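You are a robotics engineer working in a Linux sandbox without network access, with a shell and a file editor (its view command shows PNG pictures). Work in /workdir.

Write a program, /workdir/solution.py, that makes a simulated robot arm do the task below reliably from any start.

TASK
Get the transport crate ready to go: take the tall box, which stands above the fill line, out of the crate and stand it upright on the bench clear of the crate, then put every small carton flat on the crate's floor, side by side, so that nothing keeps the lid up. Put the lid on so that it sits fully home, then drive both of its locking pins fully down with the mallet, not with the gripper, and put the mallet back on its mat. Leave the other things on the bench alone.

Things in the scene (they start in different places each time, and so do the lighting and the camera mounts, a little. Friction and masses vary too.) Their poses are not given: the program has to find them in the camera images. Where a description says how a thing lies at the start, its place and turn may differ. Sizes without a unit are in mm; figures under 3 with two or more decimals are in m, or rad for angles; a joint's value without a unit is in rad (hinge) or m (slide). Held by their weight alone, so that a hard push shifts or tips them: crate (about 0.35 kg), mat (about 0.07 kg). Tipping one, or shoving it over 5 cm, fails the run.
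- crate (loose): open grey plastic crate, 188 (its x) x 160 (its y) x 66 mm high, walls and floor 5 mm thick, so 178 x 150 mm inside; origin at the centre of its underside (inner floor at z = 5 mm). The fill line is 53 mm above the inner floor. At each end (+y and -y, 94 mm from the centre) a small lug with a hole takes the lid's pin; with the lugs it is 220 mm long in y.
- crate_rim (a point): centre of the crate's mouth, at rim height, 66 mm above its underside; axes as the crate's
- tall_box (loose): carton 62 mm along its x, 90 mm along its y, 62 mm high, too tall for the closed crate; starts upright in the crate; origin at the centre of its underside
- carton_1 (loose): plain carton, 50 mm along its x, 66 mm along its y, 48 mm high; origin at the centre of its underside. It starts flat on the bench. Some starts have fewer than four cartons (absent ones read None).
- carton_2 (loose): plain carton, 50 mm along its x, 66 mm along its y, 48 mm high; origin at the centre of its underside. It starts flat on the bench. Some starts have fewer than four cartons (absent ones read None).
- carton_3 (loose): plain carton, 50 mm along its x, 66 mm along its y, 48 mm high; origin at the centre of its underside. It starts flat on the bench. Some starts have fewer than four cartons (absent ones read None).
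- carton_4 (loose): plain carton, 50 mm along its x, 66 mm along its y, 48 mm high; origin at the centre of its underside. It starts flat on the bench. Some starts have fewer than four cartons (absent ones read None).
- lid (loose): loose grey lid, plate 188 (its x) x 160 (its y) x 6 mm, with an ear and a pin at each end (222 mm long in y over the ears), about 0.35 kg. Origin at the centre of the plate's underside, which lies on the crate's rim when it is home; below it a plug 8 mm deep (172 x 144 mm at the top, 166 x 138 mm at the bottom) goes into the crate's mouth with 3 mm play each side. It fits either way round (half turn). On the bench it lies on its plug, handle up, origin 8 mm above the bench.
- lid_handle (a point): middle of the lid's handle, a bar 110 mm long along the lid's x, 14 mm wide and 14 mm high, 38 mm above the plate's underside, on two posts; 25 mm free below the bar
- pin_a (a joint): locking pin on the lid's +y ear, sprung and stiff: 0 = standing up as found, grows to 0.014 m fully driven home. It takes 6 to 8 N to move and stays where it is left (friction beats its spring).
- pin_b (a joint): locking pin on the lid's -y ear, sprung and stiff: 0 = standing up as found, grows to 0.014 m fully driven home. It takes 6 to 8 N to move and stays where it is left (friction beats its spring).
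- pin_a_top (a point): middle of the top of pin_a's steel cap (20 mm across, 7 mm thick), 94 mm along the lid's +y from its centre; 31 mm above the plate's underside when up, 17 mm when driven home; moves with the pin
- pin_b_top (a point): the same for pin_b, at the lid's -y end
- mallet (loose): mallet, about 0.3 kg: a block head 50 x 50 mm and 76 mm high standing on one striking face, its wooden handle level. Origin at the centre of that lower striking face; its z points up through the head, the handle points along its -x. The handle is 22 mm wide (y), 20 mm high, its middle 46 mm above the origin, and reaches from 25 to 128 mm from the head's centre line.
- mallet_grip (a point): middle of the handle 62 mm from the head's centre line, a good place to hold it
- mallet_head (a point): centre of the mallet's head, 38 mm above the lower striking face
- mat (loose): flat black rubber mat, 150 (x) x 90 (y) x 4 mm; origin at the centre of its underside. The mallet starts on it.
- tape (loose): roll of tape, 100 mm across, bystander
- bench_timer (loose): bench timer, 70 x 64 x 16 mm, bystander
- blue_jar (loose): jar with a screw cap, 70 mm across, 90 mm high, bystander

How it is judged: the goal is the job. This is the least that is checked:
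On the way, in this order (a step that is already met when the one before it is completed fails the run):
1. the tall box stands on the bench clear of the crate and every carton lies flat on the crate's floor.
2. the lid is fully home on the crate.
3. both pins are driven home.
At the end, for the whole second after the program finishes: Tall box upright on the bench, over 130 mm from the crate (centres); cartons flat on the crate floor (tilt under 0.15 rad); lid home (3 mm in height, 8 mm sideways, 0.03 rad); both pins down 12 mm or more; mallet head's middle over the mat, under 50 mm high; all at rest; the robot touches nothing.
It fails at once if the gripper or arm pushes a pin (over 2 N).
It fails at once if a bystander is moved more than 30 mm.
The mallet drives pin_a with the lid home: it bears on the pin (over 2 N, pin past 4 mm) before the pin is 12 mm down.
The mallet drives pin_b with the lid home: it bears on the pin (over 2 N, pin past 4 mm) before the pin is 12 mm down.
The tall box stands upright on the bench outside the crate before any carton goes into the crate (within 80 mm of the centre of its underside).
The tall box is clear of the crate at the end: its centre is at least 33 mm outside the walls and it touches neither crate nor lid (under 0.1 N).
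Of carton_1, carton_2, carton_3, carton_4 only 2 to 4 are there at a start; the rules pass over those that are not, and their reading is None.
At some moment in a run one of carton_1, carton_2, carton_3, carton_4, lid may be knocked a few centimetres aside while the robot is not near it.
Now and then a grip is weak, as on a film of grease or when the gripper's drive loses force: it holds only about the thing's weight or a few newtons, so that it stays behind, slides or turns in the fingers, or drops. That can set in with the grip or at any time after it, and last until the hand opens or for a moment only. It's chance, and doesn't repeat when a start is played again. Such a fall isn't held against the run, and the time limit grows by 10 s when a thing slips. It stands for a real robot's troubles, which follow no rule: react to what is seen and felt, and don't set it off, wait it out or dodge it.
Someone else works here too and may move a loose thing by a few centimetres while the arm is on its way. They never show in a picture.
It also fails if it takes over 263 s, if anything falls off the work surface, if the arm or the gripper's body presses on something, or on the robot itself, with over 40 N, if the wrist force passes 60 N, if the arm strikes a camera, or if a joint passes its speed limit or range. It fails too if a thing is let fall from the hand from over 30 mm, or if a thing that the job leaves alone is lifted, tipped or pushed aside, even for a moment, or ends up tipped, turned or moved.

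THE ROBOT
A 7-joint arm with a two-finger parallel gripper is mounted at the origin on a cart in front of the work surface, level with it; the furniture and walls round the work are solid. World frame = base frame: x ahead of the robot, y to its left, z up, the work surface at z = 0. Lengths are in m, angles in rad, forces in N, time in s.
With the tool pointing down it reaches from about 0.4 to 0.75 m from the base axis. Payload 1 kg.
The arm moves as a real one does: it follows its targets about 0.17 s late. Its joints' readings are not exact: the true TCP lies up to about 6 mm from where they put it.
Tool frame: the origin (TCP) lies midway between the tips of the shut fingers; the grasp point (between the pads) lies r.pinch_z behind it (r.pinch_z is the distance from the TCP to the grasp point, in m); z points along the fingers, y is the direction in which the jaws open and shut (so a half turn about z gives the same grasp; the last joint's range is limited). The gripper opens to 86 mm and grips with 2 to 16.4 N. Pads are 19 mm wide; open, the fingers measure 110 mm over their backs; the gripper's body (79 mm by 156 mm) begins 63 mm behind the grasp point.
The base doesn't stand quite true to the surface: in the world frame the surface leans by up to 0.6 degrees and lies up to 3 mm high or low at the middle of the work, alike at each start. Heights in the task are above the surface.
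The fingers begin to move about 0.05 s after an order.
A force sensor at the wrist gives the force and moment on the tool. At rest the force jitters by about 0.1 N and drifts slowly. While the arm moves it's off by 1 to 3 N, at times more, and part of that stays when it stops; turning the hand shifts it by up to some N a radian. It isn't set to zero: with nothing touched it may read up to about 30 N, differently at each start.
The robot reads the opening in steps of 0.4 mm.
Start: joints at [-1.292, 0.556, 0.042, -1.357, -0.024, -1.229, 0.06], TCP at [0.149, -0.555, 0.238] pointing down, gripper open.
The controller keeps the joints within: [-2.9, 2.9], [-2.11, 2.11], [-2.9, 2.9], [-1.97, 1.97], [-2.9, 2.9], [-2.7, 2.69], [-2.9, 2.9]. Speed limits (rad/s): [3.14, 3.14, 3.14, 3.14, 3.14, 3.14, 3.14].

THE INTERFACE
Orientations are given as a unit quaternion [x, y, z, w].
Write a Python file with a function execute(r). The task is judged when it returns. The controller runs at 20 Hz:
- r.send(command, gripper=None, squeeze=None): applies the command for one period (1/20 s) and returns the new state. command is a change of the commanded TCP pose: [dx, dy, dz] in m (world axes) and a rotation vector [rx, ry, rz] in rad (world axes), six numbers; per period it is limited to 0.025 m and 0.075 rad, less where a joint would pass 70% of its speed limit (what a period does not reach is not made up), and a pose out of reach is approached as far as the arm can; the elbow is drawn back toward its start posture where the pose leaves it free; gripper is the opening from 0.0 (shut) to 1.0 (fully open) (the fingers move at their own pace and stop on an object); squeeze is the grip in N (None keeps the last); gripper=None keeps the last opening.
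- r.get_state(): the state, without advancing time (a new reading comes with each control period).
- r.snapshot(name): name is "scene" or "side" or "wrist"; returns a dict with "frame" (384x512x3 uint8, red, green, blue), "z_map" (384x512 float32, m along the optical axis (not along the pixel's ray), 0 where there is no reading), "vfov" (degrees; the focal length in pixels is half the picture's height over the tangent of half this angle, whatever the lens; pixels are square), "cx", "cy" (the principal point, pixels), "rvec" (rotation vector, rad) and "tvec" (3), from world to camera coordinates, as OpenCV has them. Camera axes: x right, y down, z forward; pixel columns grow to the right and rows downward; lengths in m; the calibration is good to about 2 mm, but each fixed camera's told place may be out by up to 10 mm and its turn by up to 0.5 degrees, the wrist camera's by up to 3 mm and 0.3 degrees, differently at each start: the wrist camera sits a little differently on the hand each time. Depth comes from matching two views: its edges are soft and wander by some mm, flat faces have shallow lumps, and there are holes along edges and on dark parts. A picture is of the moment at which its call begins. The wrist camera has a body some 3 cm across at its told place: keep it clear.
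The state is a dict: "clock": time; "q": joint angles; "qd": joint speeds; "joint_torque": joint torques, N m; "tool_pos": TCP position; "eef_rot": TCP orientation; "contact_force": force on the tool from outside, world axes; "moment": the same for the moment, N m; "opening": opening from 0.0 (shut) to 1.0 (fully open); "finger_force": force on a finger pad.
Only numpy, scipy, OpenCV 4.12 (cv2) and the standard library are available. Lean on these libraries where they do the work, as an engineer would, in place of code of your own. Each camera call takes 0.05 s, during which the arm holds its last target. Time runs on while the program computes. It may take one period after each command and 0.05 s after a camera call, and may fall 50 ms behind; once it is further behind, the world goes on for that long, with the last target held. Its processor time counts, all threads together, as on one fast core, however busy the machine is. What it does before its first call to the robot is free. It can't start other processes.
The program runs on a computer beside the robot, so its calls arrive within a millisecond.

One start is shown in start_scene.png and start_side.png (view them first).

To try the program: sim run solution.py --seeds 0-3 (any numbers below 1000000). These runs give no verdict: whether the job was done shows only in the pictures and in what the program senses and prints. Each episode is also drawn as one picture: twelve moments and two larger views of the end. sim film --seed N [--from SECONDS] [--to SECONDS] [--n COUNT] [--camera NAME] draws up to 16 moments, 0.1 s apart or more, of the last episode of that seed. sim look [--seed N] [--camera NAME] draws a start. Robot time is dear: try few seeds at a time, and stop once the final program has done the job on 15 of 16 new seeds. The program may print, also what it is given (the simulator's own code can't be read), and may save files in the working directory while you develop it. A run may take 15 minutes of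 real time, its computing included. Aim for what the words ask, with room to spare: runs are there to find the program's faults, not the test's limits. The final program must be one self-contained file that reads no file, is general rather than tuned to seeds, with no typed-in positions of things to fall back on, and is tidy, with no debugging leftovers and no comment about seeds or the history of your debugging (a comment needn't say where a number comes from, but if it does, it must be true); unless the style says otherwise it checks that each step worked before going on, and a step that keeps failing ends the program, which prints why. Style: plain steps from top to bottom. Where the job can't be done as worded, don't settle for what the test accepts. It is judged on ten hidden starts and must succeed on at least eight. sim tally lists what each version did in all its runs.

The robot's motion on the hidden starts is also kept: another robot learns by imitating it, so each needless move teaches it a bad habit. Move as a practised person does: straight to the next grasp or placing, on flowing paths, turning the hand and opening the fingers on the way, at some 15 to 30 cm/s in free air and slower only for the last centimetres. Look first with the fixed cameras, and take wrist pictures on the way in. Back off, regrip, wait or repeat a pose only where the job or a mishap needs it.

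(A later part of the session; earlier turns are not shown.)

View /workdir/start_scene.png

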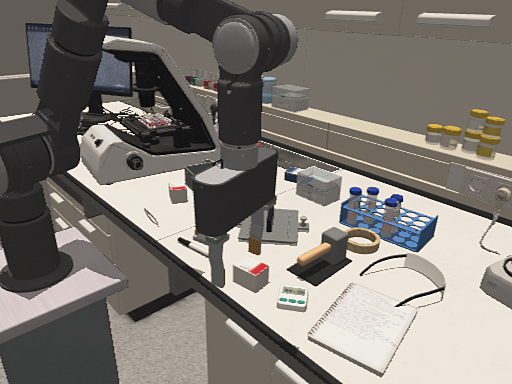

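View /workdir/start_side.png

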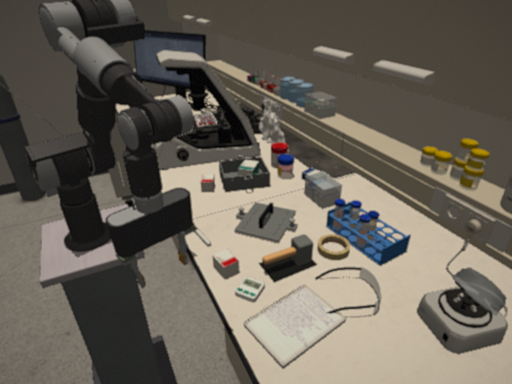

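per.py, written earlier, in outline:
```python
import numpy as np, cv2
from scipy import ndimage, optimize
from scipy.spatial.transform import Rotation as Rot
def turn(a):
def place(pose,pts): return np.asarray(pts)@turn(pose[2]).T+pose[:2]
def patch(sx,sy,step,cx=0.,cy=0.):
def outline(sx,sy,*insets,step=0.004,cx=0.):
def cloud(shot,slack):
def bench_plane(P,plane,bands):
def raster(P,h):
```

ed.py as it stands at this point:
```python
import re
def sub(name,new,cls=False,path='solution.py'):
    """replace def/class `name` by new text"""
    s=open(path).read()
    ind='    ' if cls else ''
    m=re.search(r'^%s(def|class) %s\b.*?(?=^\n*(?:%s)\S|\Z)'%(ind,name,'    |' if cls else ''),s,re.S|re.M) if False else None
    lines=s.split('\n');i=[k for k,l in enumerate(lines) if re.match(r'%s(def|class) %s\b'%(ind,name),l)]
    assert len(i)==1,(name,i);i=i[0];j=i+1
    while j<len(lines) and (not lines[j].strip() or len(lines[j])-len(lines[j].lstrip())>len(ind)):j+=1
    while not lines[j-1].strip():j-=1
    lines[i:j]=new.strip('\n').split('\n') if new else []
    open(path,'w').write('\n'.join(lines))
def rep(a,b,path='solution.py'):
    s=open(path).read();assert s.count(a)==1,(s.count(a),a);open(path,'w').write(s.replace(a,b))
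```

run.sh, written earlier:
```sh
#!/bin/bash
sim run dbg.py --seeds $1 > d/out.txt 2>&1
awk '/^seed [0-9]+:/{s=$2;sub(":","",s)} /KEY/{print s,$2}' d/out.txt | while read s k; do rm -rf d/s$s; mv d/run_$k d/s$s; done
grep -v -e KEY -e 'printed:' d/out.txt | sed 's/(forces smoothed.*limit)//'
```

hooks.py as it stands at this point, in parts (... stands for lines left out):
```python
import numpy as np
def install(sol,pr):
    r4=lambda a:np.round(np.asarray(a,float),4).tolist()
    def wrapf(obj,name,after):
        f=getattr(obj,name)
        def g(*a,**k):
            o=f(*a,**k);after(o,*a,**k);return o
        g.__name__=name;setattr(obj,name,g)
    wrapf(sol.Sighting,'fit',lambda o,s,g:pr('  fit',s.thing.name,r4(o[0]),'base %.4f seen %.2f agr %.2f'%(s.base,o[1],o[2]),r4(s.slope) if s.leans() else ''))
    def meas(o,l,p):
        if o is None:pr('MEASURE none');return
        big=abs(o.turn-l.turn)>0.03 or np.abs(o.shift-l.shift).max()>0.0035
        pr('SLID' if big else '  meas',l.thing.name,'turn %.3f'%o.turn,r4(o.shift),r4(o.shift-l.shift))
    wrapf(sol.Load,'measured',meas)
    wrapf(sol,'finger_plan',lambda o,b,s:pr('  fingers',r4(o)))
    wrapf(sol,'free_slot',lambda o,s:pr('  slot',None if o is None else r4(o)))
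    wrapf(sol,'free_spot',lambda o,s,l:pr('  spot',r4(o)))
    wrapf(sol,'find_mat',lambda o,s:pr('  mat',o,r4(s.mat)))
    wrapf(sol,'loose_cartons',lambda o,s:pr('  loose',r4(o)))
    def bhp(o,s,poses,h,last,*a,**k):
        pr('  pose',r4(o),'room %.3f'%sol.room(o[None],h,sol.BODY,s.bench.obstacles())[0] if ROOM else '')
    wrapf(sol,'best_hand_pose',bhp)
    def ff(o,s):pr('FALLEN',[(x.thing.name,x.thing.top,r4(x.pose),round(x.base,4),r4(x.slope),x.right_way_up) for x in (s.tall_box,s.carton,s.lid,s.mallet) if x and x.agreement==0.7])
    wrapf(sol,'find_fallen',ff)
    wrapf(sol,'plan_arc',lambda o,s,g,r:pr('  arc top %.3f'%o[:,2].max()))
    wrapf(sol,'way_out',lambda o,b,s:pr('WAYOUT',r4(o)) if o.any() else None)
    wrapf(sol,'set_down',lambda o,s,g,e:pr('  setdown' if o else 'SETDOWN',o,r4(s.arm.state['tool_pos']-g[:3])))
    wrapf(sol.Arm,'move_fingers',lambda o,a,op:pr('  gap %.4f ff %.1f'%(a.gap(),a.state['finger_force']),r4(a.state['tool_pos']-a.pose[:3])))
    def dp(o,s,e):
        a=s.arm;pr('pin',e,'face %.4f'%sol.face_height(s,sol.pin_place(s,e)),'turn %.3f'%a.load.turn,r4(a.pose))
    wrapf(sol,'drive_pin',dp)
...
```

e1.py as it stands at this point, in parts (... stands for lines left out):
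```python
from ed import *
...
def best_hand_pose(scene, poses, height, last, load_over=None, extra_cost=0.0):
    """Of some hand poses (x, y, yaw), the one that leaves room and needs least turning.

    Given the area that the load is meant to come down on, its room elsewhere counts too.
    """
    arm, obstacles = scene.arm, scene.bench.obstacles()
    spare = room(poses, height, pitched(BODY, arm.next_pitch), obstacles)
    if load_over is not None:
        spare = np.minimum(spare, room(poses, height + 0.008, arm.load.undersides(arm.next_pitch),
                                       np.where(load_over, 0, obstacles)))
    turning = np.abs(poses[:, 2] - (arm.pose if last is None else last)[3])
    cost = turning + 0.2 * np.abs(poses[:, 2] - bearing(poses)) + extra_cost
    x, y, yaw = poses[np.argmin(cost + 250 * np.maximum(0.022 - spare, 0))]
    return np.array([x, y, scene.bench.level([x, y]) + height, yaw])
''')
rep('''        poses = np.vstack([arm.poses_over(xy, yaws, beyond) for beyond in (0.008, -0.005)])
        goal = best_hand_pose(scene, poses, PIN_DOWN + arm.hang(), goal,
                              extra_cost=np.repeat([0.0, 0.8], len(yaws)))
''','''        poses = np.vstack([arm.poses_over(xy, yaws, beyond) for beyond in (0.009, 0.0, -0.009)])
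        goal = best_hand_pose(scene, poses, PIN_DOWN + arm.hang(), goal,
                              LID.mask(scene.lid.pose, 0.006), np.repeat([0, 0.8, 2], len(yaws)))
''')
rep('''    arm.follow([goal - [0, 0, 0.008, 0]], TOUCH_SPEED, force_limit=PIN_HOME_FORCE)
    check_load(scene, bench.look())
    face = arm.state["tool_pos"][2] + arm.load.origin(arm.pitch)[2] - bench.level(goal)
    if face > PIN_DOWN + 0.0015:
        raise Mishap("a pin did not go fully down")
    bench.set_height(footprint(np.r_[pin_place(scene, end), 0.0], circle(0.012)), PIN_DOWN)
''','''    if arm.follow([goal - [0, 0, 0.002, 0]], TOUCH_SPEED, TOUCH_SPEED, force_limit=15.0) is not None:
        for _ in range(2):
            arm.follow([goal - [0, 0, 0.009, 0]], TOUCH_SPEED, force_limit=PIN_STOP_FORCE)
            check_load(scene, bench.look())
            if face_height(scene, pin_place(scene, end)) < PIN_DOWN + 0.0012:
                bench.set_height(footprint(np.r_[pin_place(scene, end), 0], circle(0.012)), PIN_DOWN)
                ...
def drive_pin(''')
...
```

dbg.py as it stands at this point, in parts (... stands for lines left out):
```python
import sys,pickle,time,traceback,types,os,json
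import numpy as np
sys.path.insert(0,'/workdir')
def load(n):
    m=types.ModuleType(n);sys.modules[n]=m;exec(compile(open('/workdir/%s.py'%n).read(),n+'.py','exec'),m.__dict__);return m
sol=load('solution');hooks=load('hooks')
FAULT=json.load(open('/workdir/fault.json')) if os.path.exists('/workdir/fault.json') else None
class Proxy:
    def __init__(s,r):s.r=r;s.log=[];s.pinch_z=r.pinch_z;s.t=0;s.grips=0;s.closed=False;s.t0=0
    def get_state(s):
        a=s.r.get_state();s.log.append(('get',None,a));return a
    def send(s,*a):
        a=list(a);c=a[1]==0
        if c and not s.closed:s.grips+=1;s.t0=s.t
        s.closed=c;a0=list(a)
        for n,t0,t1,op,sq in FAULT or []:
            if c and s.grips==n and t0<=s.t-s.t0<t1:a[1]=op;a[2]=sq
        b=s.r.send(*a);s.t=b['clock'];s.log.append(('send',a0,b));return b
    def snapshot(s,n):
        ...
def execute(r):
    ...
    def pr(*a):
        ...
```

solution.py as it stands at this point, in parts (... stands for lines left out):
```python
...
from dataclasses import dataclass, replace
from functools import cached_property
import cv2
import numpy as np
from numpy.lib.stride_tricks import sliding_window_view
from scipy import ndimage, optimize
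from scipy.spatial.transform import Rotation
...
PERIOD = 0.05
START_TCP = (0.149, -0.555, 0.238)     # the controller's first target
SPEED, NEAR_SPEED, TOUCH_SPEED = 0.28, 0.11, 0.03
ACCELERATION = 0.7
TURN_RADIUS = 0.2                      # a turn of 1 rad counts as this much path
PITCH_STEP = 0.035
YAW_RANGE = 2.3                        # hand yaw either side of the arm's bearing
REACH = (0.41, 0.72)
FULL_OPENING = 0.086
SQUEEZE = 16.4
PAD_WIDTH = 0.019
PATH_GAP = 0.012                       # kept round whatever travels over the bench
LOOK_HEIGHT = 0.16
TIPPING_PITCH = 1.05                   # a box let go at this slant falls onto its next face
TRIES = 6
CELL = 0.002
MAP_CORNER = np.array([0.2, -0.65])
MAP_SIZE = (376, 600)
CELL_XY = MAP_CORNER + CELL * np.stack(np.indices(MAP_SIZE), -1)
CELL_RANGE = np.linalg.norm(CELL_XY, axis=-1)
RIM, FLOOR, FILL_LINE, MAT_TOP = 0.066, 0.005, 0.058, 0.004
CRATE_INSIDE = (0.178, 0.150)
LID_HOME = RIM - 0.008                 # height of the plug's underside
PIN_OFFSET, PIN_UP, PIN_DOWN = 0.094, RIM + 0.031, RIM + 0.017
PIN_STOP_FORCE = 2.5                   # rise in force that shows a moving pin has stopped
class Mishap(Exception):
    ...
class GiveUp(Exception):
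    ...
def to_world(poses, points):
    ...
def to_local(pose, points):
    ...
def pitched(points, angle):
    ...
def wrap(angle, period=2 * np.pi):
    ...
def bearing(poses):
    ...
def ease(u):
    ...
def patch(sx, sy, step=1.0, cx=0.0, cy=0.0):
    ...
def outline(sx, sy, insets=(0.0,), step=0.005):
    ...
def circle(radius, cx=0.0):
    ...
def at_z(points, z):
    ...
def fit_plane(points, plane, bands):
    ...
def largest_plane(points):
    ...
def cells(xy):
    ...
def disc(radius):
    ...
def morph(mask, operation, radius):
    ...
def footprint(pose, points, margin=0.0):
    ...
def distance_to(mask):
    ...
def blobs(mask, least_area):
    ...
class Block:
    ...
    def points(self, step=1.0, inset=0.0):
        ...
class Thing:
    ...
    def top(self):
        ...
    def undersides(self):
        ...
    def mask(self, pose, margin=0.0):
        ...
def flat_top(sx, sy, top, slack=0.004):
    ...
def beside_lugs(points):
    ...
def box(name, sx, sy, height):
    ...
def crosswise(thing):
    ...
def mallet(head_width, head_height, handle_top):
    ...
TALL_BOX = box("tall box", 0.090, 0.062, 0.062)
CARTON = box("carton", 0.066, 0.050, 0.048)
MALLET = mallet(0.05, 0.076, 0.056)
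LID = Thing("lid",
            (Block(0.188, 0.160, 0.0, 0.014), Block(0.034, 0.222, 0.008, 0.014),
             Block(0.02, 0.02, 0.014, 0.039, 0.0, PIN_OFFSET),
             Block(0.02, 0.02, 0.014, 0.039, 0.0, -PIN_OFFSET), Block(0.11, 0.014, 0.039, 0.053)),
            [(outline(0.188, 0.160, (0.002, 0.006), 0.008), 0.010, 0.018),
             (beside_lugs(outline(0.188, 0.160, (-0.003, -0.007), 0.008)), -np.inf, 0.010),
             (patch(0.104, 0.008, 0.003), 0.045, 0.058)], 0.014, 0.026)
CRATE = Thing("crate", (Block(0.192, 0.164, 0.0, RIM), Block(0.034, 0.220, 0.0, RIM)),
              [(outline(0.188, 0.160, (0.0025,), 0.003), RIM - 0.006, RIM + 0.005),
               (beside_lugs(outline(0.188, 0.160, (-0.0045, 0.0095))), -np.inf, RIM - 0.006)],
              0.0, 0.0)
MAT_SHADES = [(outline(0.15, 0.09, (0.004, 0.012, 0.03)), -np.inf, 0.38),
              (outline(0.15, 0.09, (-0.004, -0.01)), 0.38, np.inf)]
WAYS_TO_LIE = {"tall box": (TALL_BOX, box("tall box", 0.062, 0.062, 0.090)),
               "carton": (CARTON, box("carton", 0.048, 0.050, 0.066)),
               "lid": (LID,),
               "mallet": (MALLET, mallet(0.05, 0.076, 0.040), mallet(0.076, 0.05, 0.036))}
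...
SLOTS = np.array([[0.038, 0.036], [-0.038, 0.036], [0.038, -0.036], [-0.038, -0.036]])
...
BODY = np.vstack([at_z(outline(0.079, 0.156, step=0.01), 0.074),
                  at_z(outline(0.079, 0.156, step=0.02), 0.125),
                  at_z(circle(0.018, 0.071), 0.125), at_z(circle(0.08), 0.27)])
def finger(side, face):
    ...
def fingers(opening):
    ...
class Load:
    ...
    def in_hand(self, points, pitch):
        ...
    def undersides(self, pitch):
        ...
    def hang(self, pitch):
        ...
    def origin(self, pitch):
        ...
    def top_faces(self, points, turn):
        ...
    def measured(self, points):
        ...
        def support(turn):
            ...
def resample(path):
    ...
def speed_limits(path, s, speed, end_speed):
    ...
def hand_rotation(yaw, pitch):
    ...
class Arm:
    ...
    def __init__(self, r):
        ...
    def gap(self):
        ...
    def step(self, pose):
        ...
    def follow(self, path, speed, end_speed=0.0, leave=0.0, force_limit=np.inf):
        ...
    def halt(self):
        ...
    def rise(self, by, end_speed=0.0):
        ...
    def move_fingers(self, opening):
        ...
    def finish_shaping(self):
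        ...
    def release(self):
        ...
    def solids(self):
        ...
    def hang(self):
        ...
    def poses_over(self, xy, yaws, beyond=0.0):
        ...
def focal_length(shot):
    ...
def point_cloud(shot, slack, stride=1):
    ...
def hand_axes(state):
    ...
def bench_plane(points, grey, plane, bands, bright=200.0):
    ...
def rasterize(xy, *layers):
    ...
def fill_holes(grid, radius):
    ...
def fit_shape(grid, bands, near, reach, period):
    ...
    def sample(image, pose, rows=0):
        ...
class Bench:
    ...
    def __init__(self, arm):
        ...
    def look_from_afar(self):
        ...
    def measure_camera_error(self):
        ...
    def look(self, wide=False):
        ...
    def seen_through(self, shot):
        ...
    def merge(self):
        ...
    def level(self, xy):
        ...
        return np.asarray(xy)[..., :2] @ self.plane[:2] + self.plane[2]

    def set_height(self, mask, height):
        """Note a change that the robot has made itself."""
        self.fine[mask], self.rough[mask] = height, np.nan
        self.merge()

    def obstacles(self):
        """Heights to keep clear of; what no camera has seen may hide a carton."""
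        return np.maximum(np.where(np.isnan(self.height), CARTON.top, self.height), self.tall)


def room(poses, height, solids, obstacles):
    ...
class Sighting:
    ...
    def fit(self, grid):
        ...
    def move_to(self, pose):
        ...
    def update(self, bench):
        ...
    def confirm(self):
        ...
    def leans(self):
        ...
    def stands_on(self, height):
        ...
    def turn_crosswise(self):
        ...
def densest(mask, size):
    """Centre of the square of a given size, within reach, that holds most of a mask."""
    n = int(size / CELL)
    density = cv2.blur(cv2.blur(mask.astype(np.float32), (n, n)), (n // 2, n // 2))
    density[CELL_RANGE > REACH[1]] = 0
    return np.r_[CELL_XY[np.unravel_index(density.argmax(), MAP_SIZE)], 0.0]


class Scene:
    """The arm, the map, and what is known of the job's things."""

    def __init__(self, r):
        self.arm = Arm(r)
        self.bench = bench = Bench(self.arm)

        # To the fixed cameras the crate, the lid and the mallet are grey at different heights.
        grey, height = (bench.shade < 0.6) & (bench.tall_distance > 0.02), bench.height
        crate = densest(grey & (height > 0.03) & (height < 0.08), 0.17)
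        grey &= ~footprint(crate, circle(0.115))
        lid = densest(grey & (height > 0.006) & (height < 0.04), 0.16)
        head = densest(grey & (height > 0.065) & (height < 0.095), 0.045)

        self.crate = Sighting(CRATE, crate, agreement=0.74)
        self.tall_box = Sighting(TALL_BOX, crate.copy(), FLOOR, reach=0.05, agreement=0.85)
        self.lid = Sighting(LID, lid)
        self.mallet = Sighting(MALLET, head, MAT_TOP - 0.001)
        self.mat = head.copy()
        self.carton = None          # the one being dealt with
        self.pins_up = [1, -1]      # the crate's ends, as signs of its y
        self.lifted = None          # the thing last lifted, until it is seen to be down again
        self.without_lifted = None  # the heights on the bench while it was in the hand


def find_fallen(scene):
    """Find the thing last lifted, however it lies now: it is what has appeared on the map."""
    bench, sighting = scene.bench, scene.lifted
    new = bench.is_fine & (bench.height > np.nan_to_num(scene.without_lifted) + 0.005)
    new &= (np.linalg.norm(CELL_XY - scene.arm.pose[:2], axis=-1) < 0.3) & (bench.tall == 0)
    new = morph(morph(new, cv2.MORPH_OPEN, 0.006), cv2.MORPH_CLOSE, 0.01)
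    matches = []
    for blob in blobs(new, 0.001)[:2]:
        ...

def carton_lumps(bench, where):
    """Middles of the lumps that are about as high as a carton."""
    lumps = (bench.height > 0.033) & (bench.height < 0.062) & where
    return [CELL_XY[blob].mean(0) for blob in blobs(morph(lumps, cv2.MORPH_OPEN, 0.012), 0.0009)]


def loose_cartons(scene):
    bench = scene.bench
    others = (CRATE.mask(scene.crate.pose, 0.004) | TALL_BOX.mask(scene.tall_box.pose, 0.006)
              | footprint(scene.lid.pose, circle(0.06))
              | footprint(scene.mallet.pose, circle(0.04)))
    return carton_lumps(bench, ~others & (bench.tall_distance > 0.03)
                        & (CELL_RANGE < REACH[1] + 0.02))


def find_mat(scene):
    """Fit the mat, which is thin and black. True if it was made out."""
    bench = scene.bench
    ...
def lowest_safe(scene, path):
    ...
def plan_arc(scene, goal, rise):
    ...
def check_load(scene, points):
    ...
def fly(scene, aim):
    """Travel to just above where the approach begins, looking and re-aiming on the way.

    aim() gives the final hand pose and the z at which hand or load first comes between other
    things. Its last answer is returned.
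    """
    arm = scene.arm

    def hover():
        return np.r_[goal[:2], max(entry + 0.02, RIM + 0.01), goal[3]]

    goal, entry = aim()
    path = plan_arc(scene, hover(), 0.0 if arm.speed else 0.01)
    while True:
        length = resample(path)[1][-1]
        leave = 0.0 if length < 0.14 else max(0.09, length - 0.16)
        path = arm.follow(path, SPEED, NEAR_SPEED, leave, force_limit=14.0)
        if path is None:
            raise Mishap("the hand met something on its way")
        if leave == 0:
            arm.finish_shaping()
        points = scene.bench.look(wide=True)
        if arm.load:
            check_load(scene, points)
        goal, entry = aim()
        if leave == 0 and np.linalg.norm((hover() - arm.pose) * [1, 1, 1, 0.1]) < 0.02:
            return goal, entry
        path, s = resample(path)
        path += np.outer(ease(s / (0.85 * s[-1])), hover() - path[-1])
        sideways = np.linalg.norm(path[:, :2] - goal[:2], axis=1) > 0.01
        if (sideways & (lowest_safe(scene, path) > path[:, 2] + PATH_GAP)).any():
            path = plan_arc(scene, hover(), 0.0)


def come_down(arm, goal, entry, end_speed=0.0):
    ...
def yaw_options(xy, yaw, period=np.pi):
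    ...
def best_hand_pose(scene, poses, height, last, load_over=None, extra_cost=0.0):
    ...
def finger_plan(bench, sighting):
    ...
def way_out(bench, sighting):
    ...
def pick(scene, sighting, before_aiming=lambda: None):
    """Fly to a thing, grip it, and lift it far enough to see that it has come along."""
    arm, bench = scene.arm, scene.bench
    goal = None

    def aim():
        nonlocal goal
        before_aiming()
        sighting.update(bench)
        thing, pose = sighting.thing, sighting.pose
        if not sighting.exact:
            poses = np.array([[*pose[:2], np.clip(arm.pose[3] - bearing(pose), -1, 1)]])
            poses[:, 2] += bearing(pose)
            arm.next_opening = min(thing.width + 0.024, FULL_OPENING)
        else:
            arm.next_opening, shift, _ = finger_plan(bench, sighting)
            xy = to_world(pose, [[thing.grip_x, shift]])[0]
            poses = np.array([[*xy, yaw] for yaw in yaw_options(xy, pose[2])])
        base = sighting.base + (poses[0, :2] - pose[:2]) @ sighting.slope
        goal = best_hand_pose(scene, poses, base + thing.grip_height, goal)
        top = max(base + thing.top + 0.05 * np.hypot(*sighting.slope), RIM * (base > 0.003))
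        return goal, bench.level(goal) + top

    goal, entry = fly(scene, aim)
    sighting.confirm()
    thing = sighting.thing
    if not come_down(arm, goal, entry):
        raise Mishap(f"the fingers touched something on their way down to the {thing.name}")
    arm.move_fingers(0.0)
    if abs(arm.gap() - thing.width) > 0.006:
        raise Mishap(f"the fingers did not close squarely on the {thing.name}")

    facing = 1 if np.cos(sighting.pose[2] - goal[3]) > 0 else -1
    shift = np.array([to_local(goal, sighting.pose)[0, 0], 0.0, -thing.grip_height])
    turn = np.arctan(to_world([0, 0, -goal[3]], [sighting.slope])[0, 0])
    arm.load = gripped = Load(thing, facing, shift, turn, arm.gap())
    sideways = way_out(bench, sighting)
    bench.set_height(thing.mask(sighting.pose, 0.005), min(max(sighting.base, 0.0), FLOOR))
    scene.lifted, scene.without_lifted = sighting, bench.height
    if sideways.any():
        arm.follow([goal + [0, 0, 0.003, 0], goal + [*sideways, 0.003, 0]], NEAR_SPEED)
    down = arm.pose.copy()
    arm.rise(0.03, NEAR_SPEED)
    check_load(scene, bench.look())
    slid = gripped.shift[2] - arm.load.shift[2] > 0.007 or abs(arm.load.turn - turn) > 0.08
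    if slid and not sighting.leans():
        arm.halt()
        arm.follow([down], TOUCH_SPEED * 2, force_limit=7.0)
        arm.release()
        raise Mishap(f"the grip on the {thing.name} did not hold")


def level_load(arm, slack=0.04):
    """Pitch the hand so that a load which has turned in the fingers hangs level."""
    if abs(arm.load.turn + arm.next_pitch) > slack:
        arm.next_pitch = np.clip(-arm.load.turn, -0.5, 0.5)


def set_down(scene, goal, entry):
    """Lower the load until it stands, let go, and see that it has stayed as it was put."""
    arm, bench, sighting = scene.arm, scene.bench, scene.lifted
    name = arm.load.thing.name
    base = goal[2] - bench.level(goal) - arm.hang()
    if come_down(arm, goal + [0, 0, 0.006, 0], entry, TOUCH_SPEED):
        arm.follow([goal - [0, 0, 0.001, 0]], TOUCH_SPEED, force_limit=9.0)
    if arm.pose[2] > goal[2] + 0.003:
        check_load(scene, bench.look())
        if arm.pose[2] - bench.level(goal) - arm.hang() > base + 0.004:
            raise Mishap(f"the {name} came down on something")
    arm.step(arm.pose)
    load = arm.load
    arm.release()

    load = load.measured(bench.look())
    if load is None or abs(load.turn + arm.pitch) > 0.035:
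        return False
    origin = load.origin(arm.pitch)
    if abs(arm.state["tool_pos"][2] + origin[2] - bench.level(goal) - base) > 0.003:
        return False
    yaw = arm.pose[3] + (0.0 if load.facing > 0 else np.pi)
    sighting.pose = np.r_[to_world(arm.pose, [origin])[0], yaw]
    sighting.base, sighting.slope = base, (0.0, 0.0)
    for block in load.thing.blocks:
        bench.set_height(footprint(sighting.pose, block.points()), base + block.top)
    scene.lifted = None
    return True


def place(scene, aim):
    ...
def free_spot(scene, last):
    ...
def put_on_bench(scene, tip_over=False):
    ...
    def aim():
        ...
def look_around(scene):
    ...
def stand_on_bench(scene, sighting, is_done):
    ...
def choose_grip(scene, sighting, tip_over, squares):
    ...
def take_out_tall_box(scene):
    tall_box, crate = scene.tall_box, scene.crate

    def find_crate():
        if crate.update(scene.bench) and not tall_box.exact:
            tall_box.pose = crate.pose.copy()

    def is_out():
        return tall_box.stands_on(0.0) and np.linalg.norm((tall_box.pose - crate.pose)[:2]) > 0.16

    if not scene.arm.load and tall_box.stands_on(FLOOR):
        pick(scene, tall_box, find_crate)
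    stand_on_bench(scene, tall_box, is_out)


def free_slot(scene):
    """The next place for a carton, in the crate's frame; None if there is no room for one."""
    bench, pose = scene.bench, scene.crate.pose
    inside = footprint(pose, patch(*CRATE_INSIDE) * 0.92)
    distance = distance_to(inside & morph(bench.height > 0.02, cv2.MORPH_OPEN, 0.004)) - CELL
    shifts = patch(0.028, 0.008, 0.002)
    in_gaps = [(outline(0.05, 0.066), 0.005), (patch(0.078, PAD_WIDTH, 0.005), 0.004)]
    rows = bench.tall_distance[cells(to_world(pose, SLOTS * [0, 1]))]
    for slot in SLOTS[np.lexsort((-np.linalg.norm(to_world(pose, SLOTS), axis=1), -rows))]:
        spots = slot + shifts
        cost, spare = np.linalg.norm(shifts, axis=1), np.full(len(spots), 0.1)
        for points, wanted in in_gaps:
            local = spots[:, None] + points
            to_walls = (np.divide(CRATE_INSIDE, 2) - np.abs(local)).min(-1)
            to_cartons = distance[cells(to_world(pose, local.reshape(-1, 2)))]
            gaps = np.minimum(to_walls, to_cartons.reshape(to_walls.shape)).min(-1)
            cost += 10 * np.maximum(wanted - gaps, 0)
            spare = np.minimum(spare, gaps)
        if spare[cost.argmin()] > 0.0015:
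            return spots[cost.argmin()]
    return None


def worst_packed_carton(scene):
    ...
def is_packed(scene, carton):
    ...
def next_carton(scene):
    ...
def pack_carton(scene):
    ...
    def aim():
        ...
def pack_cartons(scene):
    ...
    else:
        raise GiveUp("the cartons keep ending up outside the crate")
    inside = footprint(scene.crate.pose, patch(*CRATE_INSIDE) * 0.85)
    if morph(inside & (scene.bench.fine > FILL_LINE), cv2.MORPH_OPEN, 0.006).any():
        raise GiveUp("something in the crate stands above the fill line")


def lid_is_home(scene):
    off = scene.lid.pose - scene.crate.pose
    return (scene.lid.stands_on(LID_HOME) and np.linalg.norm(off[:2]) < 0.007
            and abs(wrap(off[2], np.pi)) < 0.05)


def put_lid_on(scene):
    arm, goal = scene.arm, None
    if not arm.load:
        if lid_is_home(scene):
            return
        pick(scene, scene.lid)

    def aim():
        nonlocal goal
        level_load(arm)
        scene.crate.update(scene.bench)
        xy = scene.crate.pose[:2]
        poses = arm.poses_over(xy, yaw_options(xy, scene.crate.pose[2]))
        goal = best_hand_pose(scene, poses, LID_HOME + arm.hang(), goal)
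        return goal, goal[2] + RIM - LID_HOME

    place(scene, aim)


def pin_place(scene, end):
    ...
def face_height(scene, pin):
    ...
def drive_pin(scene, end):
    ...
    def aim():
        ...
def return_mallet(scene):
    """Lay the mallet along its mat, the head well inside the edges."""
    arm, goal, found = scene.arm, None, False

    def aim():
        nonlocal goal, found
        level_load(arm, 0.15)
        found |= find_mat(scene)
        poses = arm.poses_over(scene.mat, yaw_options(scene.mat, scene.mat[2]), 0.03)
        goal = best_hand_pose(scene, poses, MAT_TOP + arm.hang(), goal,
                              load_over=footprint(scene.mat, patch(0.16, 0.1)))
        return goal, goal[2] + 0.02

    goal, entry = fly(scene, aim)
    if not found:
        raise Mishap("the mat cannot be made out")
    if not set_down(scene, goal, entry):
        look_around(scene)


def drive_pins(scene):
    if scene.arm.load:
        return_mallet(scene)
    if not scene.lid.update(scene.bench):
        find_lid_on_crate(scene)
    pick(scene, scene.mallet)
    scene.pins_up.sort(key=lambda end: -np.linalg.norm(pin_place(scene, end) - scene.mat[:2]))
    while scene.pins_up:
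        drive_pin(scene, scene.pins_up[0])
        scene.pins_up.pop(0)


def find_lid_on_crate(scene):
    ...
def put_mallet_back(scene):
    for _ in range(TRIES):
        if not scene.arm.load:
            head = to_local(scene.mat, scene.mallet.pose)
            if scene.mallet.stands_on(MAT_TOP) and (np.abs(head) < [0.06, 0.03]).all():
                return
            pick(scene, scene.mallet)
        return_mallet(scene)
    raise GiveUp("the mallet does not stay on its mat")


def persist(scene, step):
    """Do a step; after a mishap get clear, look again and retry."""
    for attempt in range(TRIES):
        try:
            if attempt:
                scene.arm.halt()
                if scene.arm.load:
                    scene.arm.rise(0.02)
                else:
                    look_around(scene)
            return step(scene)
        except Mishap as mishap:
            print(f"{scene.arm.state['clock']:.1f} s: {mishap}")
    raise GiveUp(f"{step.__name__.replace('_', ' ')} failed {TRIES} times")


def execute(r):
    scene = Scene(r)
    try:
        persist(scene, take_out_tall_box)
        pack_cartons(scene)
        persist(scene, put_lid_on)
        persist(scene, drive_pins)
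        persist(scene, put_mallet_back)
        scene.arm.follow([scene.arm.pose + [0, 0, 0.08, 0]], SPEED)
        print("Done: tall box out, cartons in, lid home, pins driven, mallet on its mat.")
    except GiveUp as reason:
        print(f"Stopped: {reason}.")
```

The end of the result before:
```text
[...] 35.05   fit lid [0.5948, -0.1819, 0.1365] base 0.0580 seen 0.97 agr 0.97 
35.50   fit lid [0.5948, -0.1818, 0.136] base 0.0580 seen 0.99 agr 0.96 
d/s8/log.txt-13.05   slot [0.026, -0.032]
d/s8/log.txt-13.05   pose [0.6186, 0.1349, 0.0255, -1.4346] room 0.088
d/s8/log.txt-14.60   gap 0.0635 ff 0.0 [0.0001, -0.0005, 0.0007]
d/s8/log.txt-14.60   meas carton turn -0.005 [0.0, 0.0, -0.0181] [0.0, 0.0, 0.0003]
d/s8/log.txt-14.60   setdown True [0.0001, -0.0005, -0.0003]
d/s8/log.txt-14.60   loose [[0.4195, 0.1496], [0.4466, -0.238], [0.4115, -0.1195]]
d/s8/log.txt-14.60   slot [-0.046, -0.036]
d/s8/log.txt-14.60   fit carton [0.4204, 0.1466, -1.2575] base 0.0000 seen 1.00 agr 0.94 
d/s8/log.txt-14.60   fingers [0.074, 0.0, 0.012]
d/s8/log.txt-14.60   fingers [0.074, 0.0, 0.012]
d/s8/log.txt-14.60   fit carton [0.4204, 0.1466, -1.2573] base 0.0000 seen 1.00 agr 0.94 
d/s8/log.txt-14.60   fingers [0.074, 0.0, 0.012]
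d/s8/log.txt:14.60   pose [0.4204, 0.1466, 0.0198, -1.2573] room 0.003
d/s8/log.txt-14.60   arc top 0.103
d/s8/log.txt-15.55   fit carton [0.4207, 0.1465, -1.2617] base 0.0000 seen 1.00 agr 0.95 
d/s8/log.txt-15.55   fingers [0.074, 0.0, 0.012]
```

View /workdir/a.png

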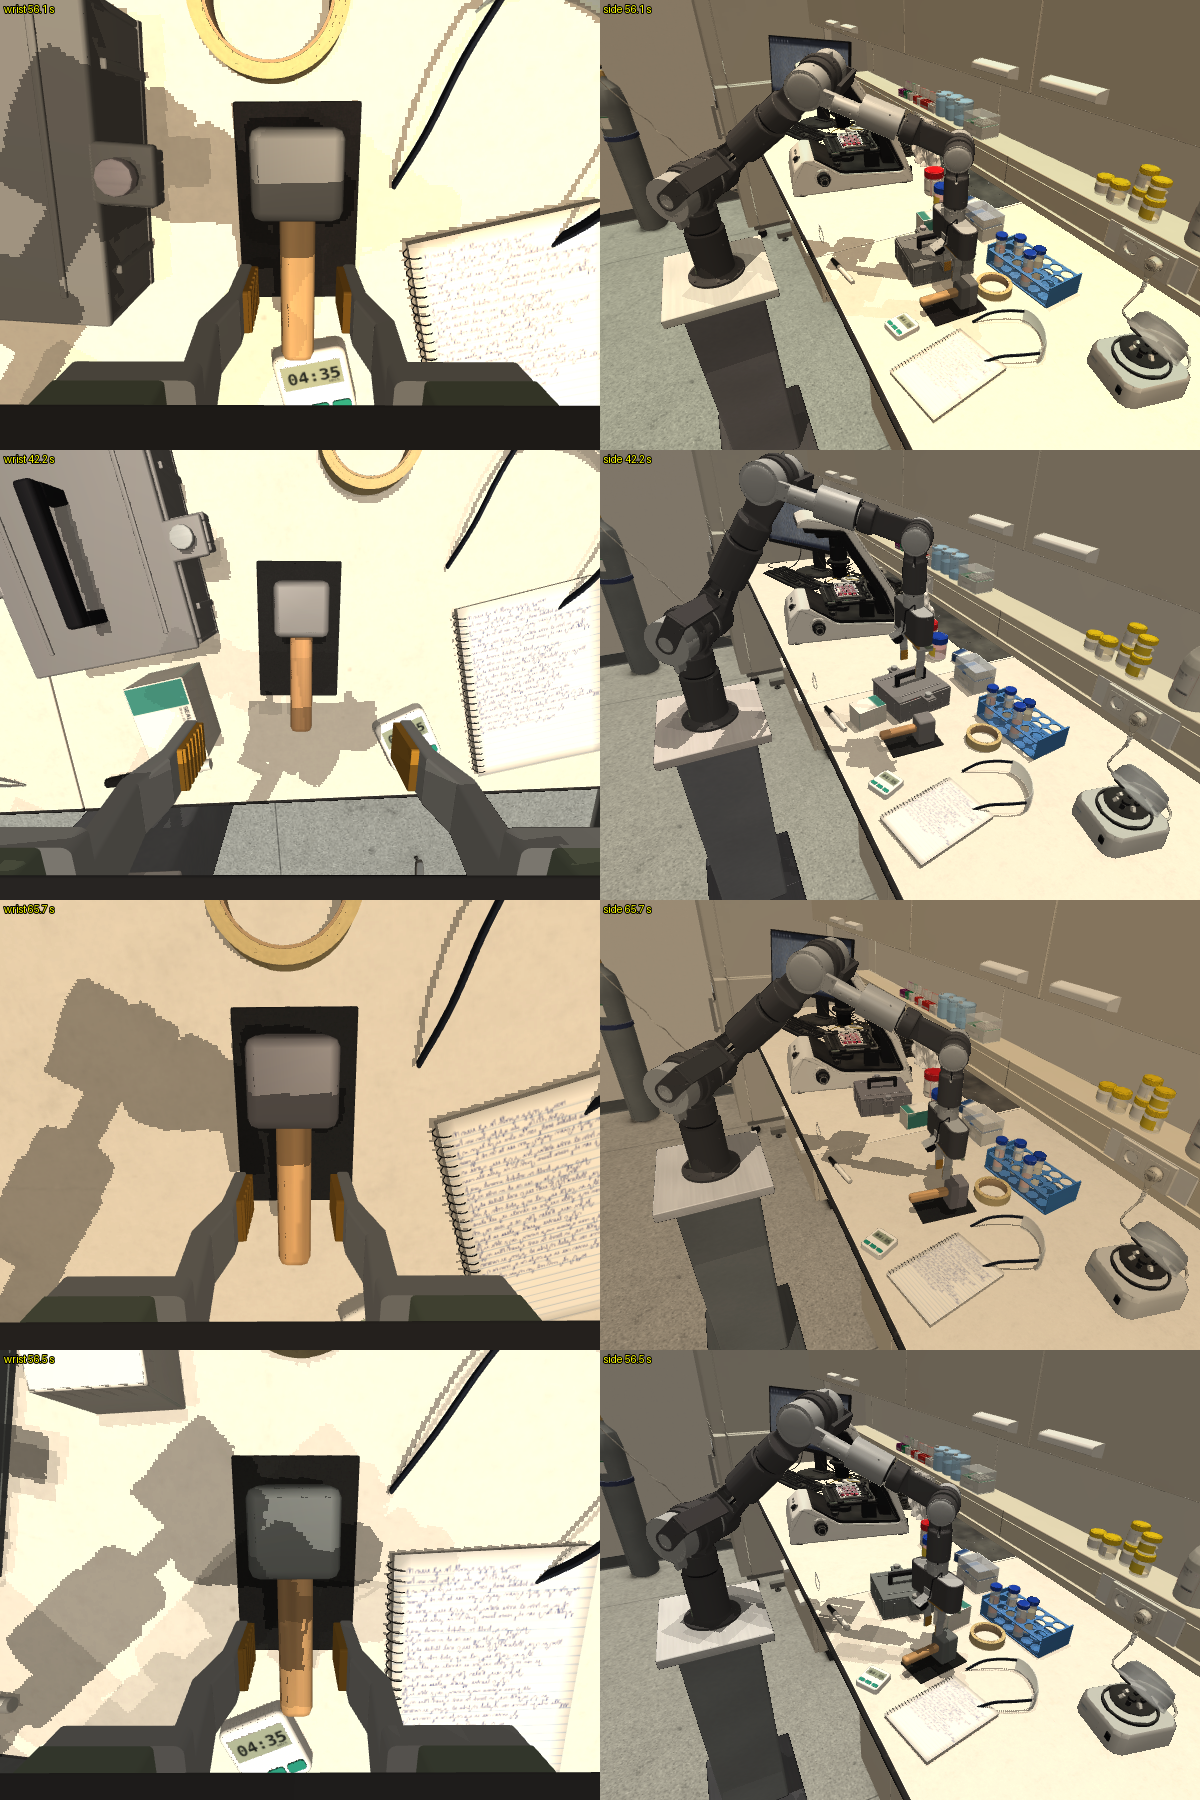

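```bash
cd /workdir; cat > rp.py <<'E'
import sys,lg,numpy as np,cv2
import solution as S,hooks
from per import show
class Stop(Exception):pass
class R:
    def __init__(s,log,times):s.log=log;s.i=0;s.times=list(times);s.ims=[];s.t=0
    def nxt(s,k):
        while s.i<len(s.log) and s.log[s.i][0]!=k:s.i+=1;s.div=True
        if s.i>=len(s.log):raise Stop
        s.i+=1;return s.log[s.i-1][2]
    def get_state(s):return s.nxt('get')
    def snapshot(s,n):return s.nxt('snap')
    def send(s,*a):
        st=s.nxt('send');s.t=st['clock']
        if s.t>s.times[0]:
            b=SC[0].bench;im=show(b.height,-0.01,0.12)
            i,j=S.cells(SC[0].arm.pose);cv2.circle(im,(int(j),int(i)),3,(255,255,255),-1)
            im=cv2.resize(im[25:300,75:510][::-1,::-1],None,fx=2,fy=2,interpolation=0);cv2.putText(im,'%.2f'%s.times[0],(5,20),0,0.7,(255,255,255),2);s.ims.append(im);s.times.pop(0)
            if not s.times:raise Stop
        return st
SC=[];i0=S.Scene.__init__
def ini(s,r):SC.append(s);i0(s,r)
S.Scene.__init__=ini
def run(seed,times):
    r=R(lg.load(seed),times)
    try:S.execute(r)
    except Stop:pass
    ims=r.ims+[r.ims[0]*0]*(len(r.ims)%2)
    cv2.imwrite('a.png',np.vstack([np.hstack(ims[i:i+2]) for i in range(0,len(ims),2)]));print('diverged',hasattr(r,'div'))
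    return SC[0]
if __name__=='__main__':run(sys.argv[1],map(float,sys.argv[2:]))
E
python3 rp.py 8 5.2 8 13.1 14.7 21 42; grep -h slot d/s{5,6,7,8,9,10}/log.txt | awk '{print $3,$4}' | sort | uniq -c
```

View /workdir/a.png

```text
diverged False
     28 [-0.038, -0.036]
     27 [-0.038, 0.038]
      1 [-0.046, -0.034]
      4 [-0.046, -0.036]
      1 [0.026, -0.032]
      2 [0.038, -0.032]
     32 [0.038, -0.036]
     11 [0.038, 0.036]
     16 [0.038, 0.038]
      4 [0.038, 0.04]
      2 [0.04, 0.04]
      2 [0.046, -0.032]
      1 [0.046, -0.034]
```

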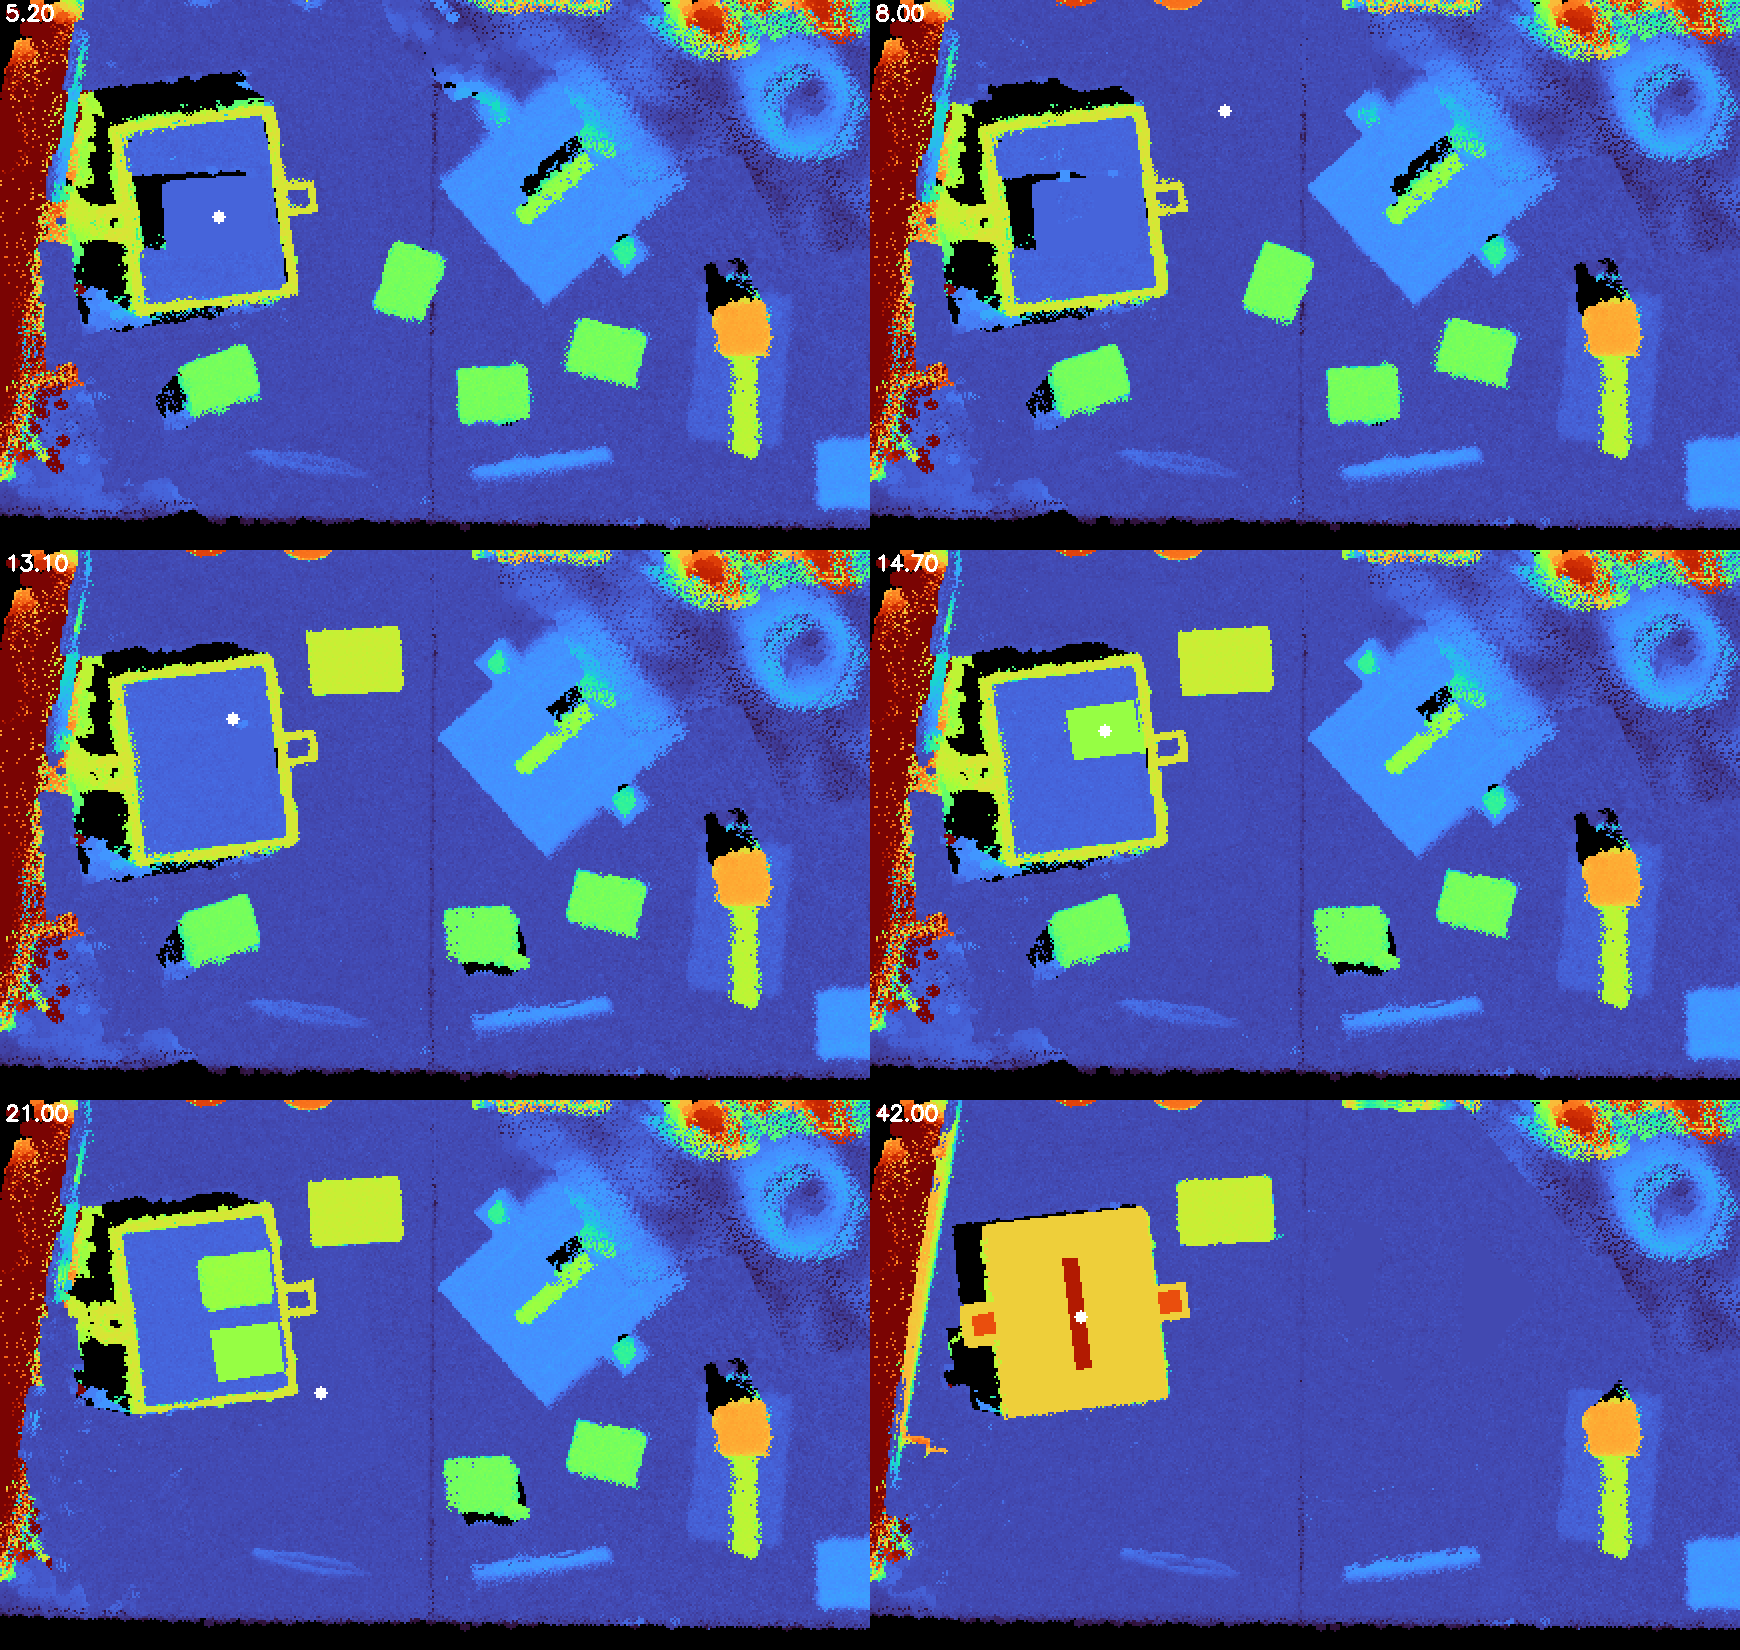

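```bash
cd /workdir; cat > e1.py <<'E'
from ed import *
rep('distance_to(inside & morph(bench.height > 0.02, cv2.MORPH_OPEN, 0.004))','distance_to(morph(inside & (bench.height > 0.02), cv2.MORPH_OPEN, 0.006))')
sub('densest','''
def guess_place(bench, heights, size, ruled_out=False):
    """Rough pose of a grey thing: the square of its size with most grey cells of its heights."""
    mask = (bench.shade < 0.65) & (bench.height > heights[0]) & (bench.height < heights[1])
    mask &= (bench.tall_distance > 0.02) & ~np.asarray(ruled_out)
    n = int(size / CELL)
    density = cv2.blur(cv2.blur(mask.astype(np.float32), (n, n)), (n // 2, n // 2))
    density[CELL_RANGE > REACH[1]] = 0
    return np.r_[CELL_XY[np.unravel_index(density.argmax(), MAP_SIZE)], 0.0]
''')
sub('Scene','''
class Scene:
    """The arm, the map, and what is known of the job's things."""

    def __init__(self, r):
        self.arm = Arm(r)
        self.bench = Bench(self.arm)
        crate = guess_place(self.bench, (0.03, 0.08), 0.17)
        self.crate = Sighting(CRATE, crate, agreement=0.74)
        self.tall_box = Sighting(TALL_BOX, crate.copy(), FLOOR, reach=0.05, agreement=0.85)
        self.lid = self.mallet = self.mat = None    # looked for once the crate is known
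        self.carton = None                          # the one being dealt with
        self.pins_up = [1, -1]                      # ends of the crate, as signs of its y
        self.lifted = None                          # a thing lifted and not yet seen down again
        self.without_lifted = None                  # the heights while it was in the hand

    def crate_and_box(self):
        return (CRATE.mask(self.crate.pose, 0.008)
                | self.tall_box.thing.mask(self.tall_box.pose, 0.008))

    def guess_lid(self):
        self.lid = Sighting(LID, guess_place(self.bench, (0.006, 0.04), 0.16, self.crate_and_box()))

    def guess_mallet(self):
        head = guess_place(self.bench, (0.065, 0.095), 0.045, self.crate_and_box())
        self.mallet, self.mat = Sighting(MALLET, head, MAT_TOP - 0.001), head.copy()
''')
sub('loose_cartons','''
def loose_cartons(scene):
    bench = scene.bench
    blurred = footprint(scene.lid.pose, circle(0.06)) | footprint(scene.mallet.pose, circle(0.04))
    others = scene.crate_and_box() | (blurred & ~bench.is_fine) | (bench.tall_distance < 0.03)
    return carton_lumps(bench, ~others & (CELL_RANGE < REACH[1] + 0.02))
''')
rep('''    stand_on_bench(scene, tall_box, is_out)
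''','''    stand_on_bench(scene, tall_box, is_out)
    scene.guess_lid()
    scene.guess_mallet()
''')
rep('''    while True:
        length = resample''','''    for _ in range(15):
        length = resample''')
rep('''            path = plan_arc(scene, hover(), 0.0)
''','''            path = plan_arc(scene, hover(), 0.0)
    raise Mishap("the hand's goal keeps shifting")
''')
rep('arm.load.shift[2] > 0.007','arm.load.shift[2] > 0.005')
rep('''    if load is None or abs(load.turn + arm.pitch) > 0.035:''','''    if load is None or abs(load.turn + arm.pitch) * load.thing.blocks[0].sx > 0.005:''')
sub('lid_is_home','''
def lid_is_home(scene):
    """Only with its plug in the crate's mouth can the lid lie level at this height there."""
    return (scene.lid.stands_on(LID_HOME)
            and np.linalg.norm((scene.lid.pose - scene.crate.pose)[:2]) < 0.05)
''')
rep('''            return
        pick(scene, scene.lid)''','''            return
        if not scene.lid.update(scene.bench) and scene.lid.stands_on(0.0):
            scene.guess_lid()
        pick(scene, scene.lid)''')
sub('face_height','''
def pin_travel(scene, end):
    """How far the mallet's face, where it is lowest over a pin's cap, is below the raised pin."""
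    arm, bench, pin = scene.arm, scene.bench, pin_place(scene, end)
    x, _, z = arm.load.origin(arm.pitch)
    slope = np.tan(arm.load.turn + arm.pitch)
    z += slope * (to_local(arm.pose, pin)[0, 0] - x) - 0.01 * abs(slope)
    plate = bench.height_of(scene.lid.pose, patch(0.16, 0.05, 0.004, 0.0, 0.0) + to_local(
        scene.lid.pose, pin) / 2) - LID.blocks[0].top
    return PIN_UP + (plate - LID_HOME) - (arm.state["tool_pos"][2] + z - bench.level(pin))
''')
rep('''    def obstacles(self):''','''    def height_of(self, pose, points):
        """Median height over some points of a thing."""
        return np.median(np.nan_to_num(self.height[cells(to_world(pose, points))]))

    def obstacles(self):''')
rep('''            arm.follow([goal - [0, 0, 0.009, 0]], TOUCH_SPEED, force_limit=PIN_STOP_FORCE)
            check_load(scene, bench.look())
            if face_height(scene, pin_place(scene, end)) < PIN_DOWN + 0.0012:
''','''            stopped = arm.follow([goal - [0, 0, 0.009, 0]], TOUCH_SPEED,
                                 force_limit=PIN_STOP_FORCE) is None
            check_load(scene, bench.look())
            if pin_travel(scene, end) > (0.0125 if stopped else 0.013):
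''')
rep('''    if not set_down(scene, goal, entry):
        look_around(scene)


def drive_pins''','''    set_down(scene, goal, entry)
    look_around(scene)


def pins_seen_up(scene):
    return [end for end in (1, -1) if PIN_DOWN + 0.005 < scene.bench.height_of(
        np.r_[pin_place(scene, end), 0.0], patch(0.008, 0.008, CELL))]


def drive_pins''')
rep('''    pick(scene, scene.mallet)
    scene.pins_up.sort''','''    if not scene.mallet.update(scene.bench) and scene.mallet.stands_on(MAT_TOP):
        scene.guess_mallet()
    pick(scene, scene.mallet)
    scene.pins_up.sort''')
rep('''            head = to_local(scene.mat, scene.mallet.pose)
            if scene.mallet.stands_on(MAT_TOP) and''','''            scene.mallet.update(scene.bench)
            head = to_local(scene.mat, scene.mallet.pose)
            if scene.mallet.stands_on(MAT_TOP) and''')
rep('''def persist(''','''def lock_lid(scene):
    for _ in range(TRIES):
        persist(scene, drive_pins)
        persist(scene, put_mallet_back)
        scene.pins_up = pins_seen_up(scene) if scene.lid.update(scene.bench) else [1, -1]
        if not scene.pins_up:
            return
    raise GiveUp("the pins do not stay down")


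def persist(''')
rep('''        persist(scene, drive_pins)
        persist(scene, put_mallet_back)
        scene.arm.follow([scene.arm.pose + [0, 0, 0.08, 0]], SPEED)
''','''        lock_lid(scene)
''')
p='hooks.py'
rep("'face %.4f'%sol.face_height(s,sol.pin_place(s,e))","'travel %.4f'%TR[-1]",p)
rep("    def dp(","    TR=[];wrapf(sol,'pin_travel',lambda o,s,e:TR.append(o))\n    wrapf(sol,'pins_seen_up',lambda o,s:pr('caps',[round(float(s.bench.height_of(np.r_[sol.pin_place(s,e),0],sol.patch(.008,.008,.002))),4) for e in(1,-1)]))\n    def dp(",p)
rep("big=abs(o.turn-l.turn)>0.03 or","big=abs(o.turn-l.turn)>(0.1 if l.thing.name=='mallet' else 0.03) or",p)
rep("ROOM=True","ROOM=False",p)
p='dbg.py'
rep('''        a=list(a);c=a[1]==0
        if c and not s.closed:s.grips+=1;s.t0=s.t
        s.closed=c;a0=list(a)
        for n,t0,t1,op,sq in FAULT or []:
            if c and s.grips==n and t0<=s.t-s.t0<t1:a[1]=op;a[2]=sq
''','''        a=list(a);a0=list(a);L=SC[0].arm.load;c=L is not None
        if c and not s.closed:s.name=L.thing.name;s.n[s.name]=s.n.get(s.name,0)+1;s.t0=s.t
        s.closed=c
        for name,n,t0,t1,op,sq in FAULT or []:
            if c and s.name==name and s.n[name]==n and t0<=s.t-s.t0<t1:a[1]=op;a[2]=sq
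''',p)
rep("s.grips=0;","s.n={};",p)
rep("class Proxy:","SC=[];i0=sol.Scene.__init__\ndef ini(s,r):SC.append(s);i0(s,r)\nsol.Scene.__init__=ini\nclass Proxy:",p)
E
python3 e1.py; echo '[["tall box",1,0.75,0.9,1,16],["carton",1,1.3,1.45,1,16],["lid",1,1.9,2.05,0.5,16],["mallet",1,1.2,9,0,2]]' > fault.json; ./run.sh 3
```

```text
seed 3: ran (8.6 s)
  peaks : {'wrist_N': 2.8, 'joint_speed': 0.3}; upsets: ['carton_1 was moved 25 mm at 1.9 s']
    5.45 SLID tall box turn 0.030 [0.0123, 0.0, -0.1339] [0.0123, 0.0, -0.1013]
    5.55 5.5 s: the tall box slipped out of the fingers
    6.40 6.4 s: the tall box cannot be made out where it fell
    6.75 6.8 s: the tall box cannot be made out where it fell
    6.95 7.0 s: the tall box cannot be made out where it fell
    7.10 7.1 s: the tall box cannot be made out where it fell
    7.25 7.2 s: the tall box cannot be made out where it fell
    7.25 Stopped: take out tall box failed 6 times.
seed 3 drawn, picture: /workdir/pics/film_38_3.png
1 run
```

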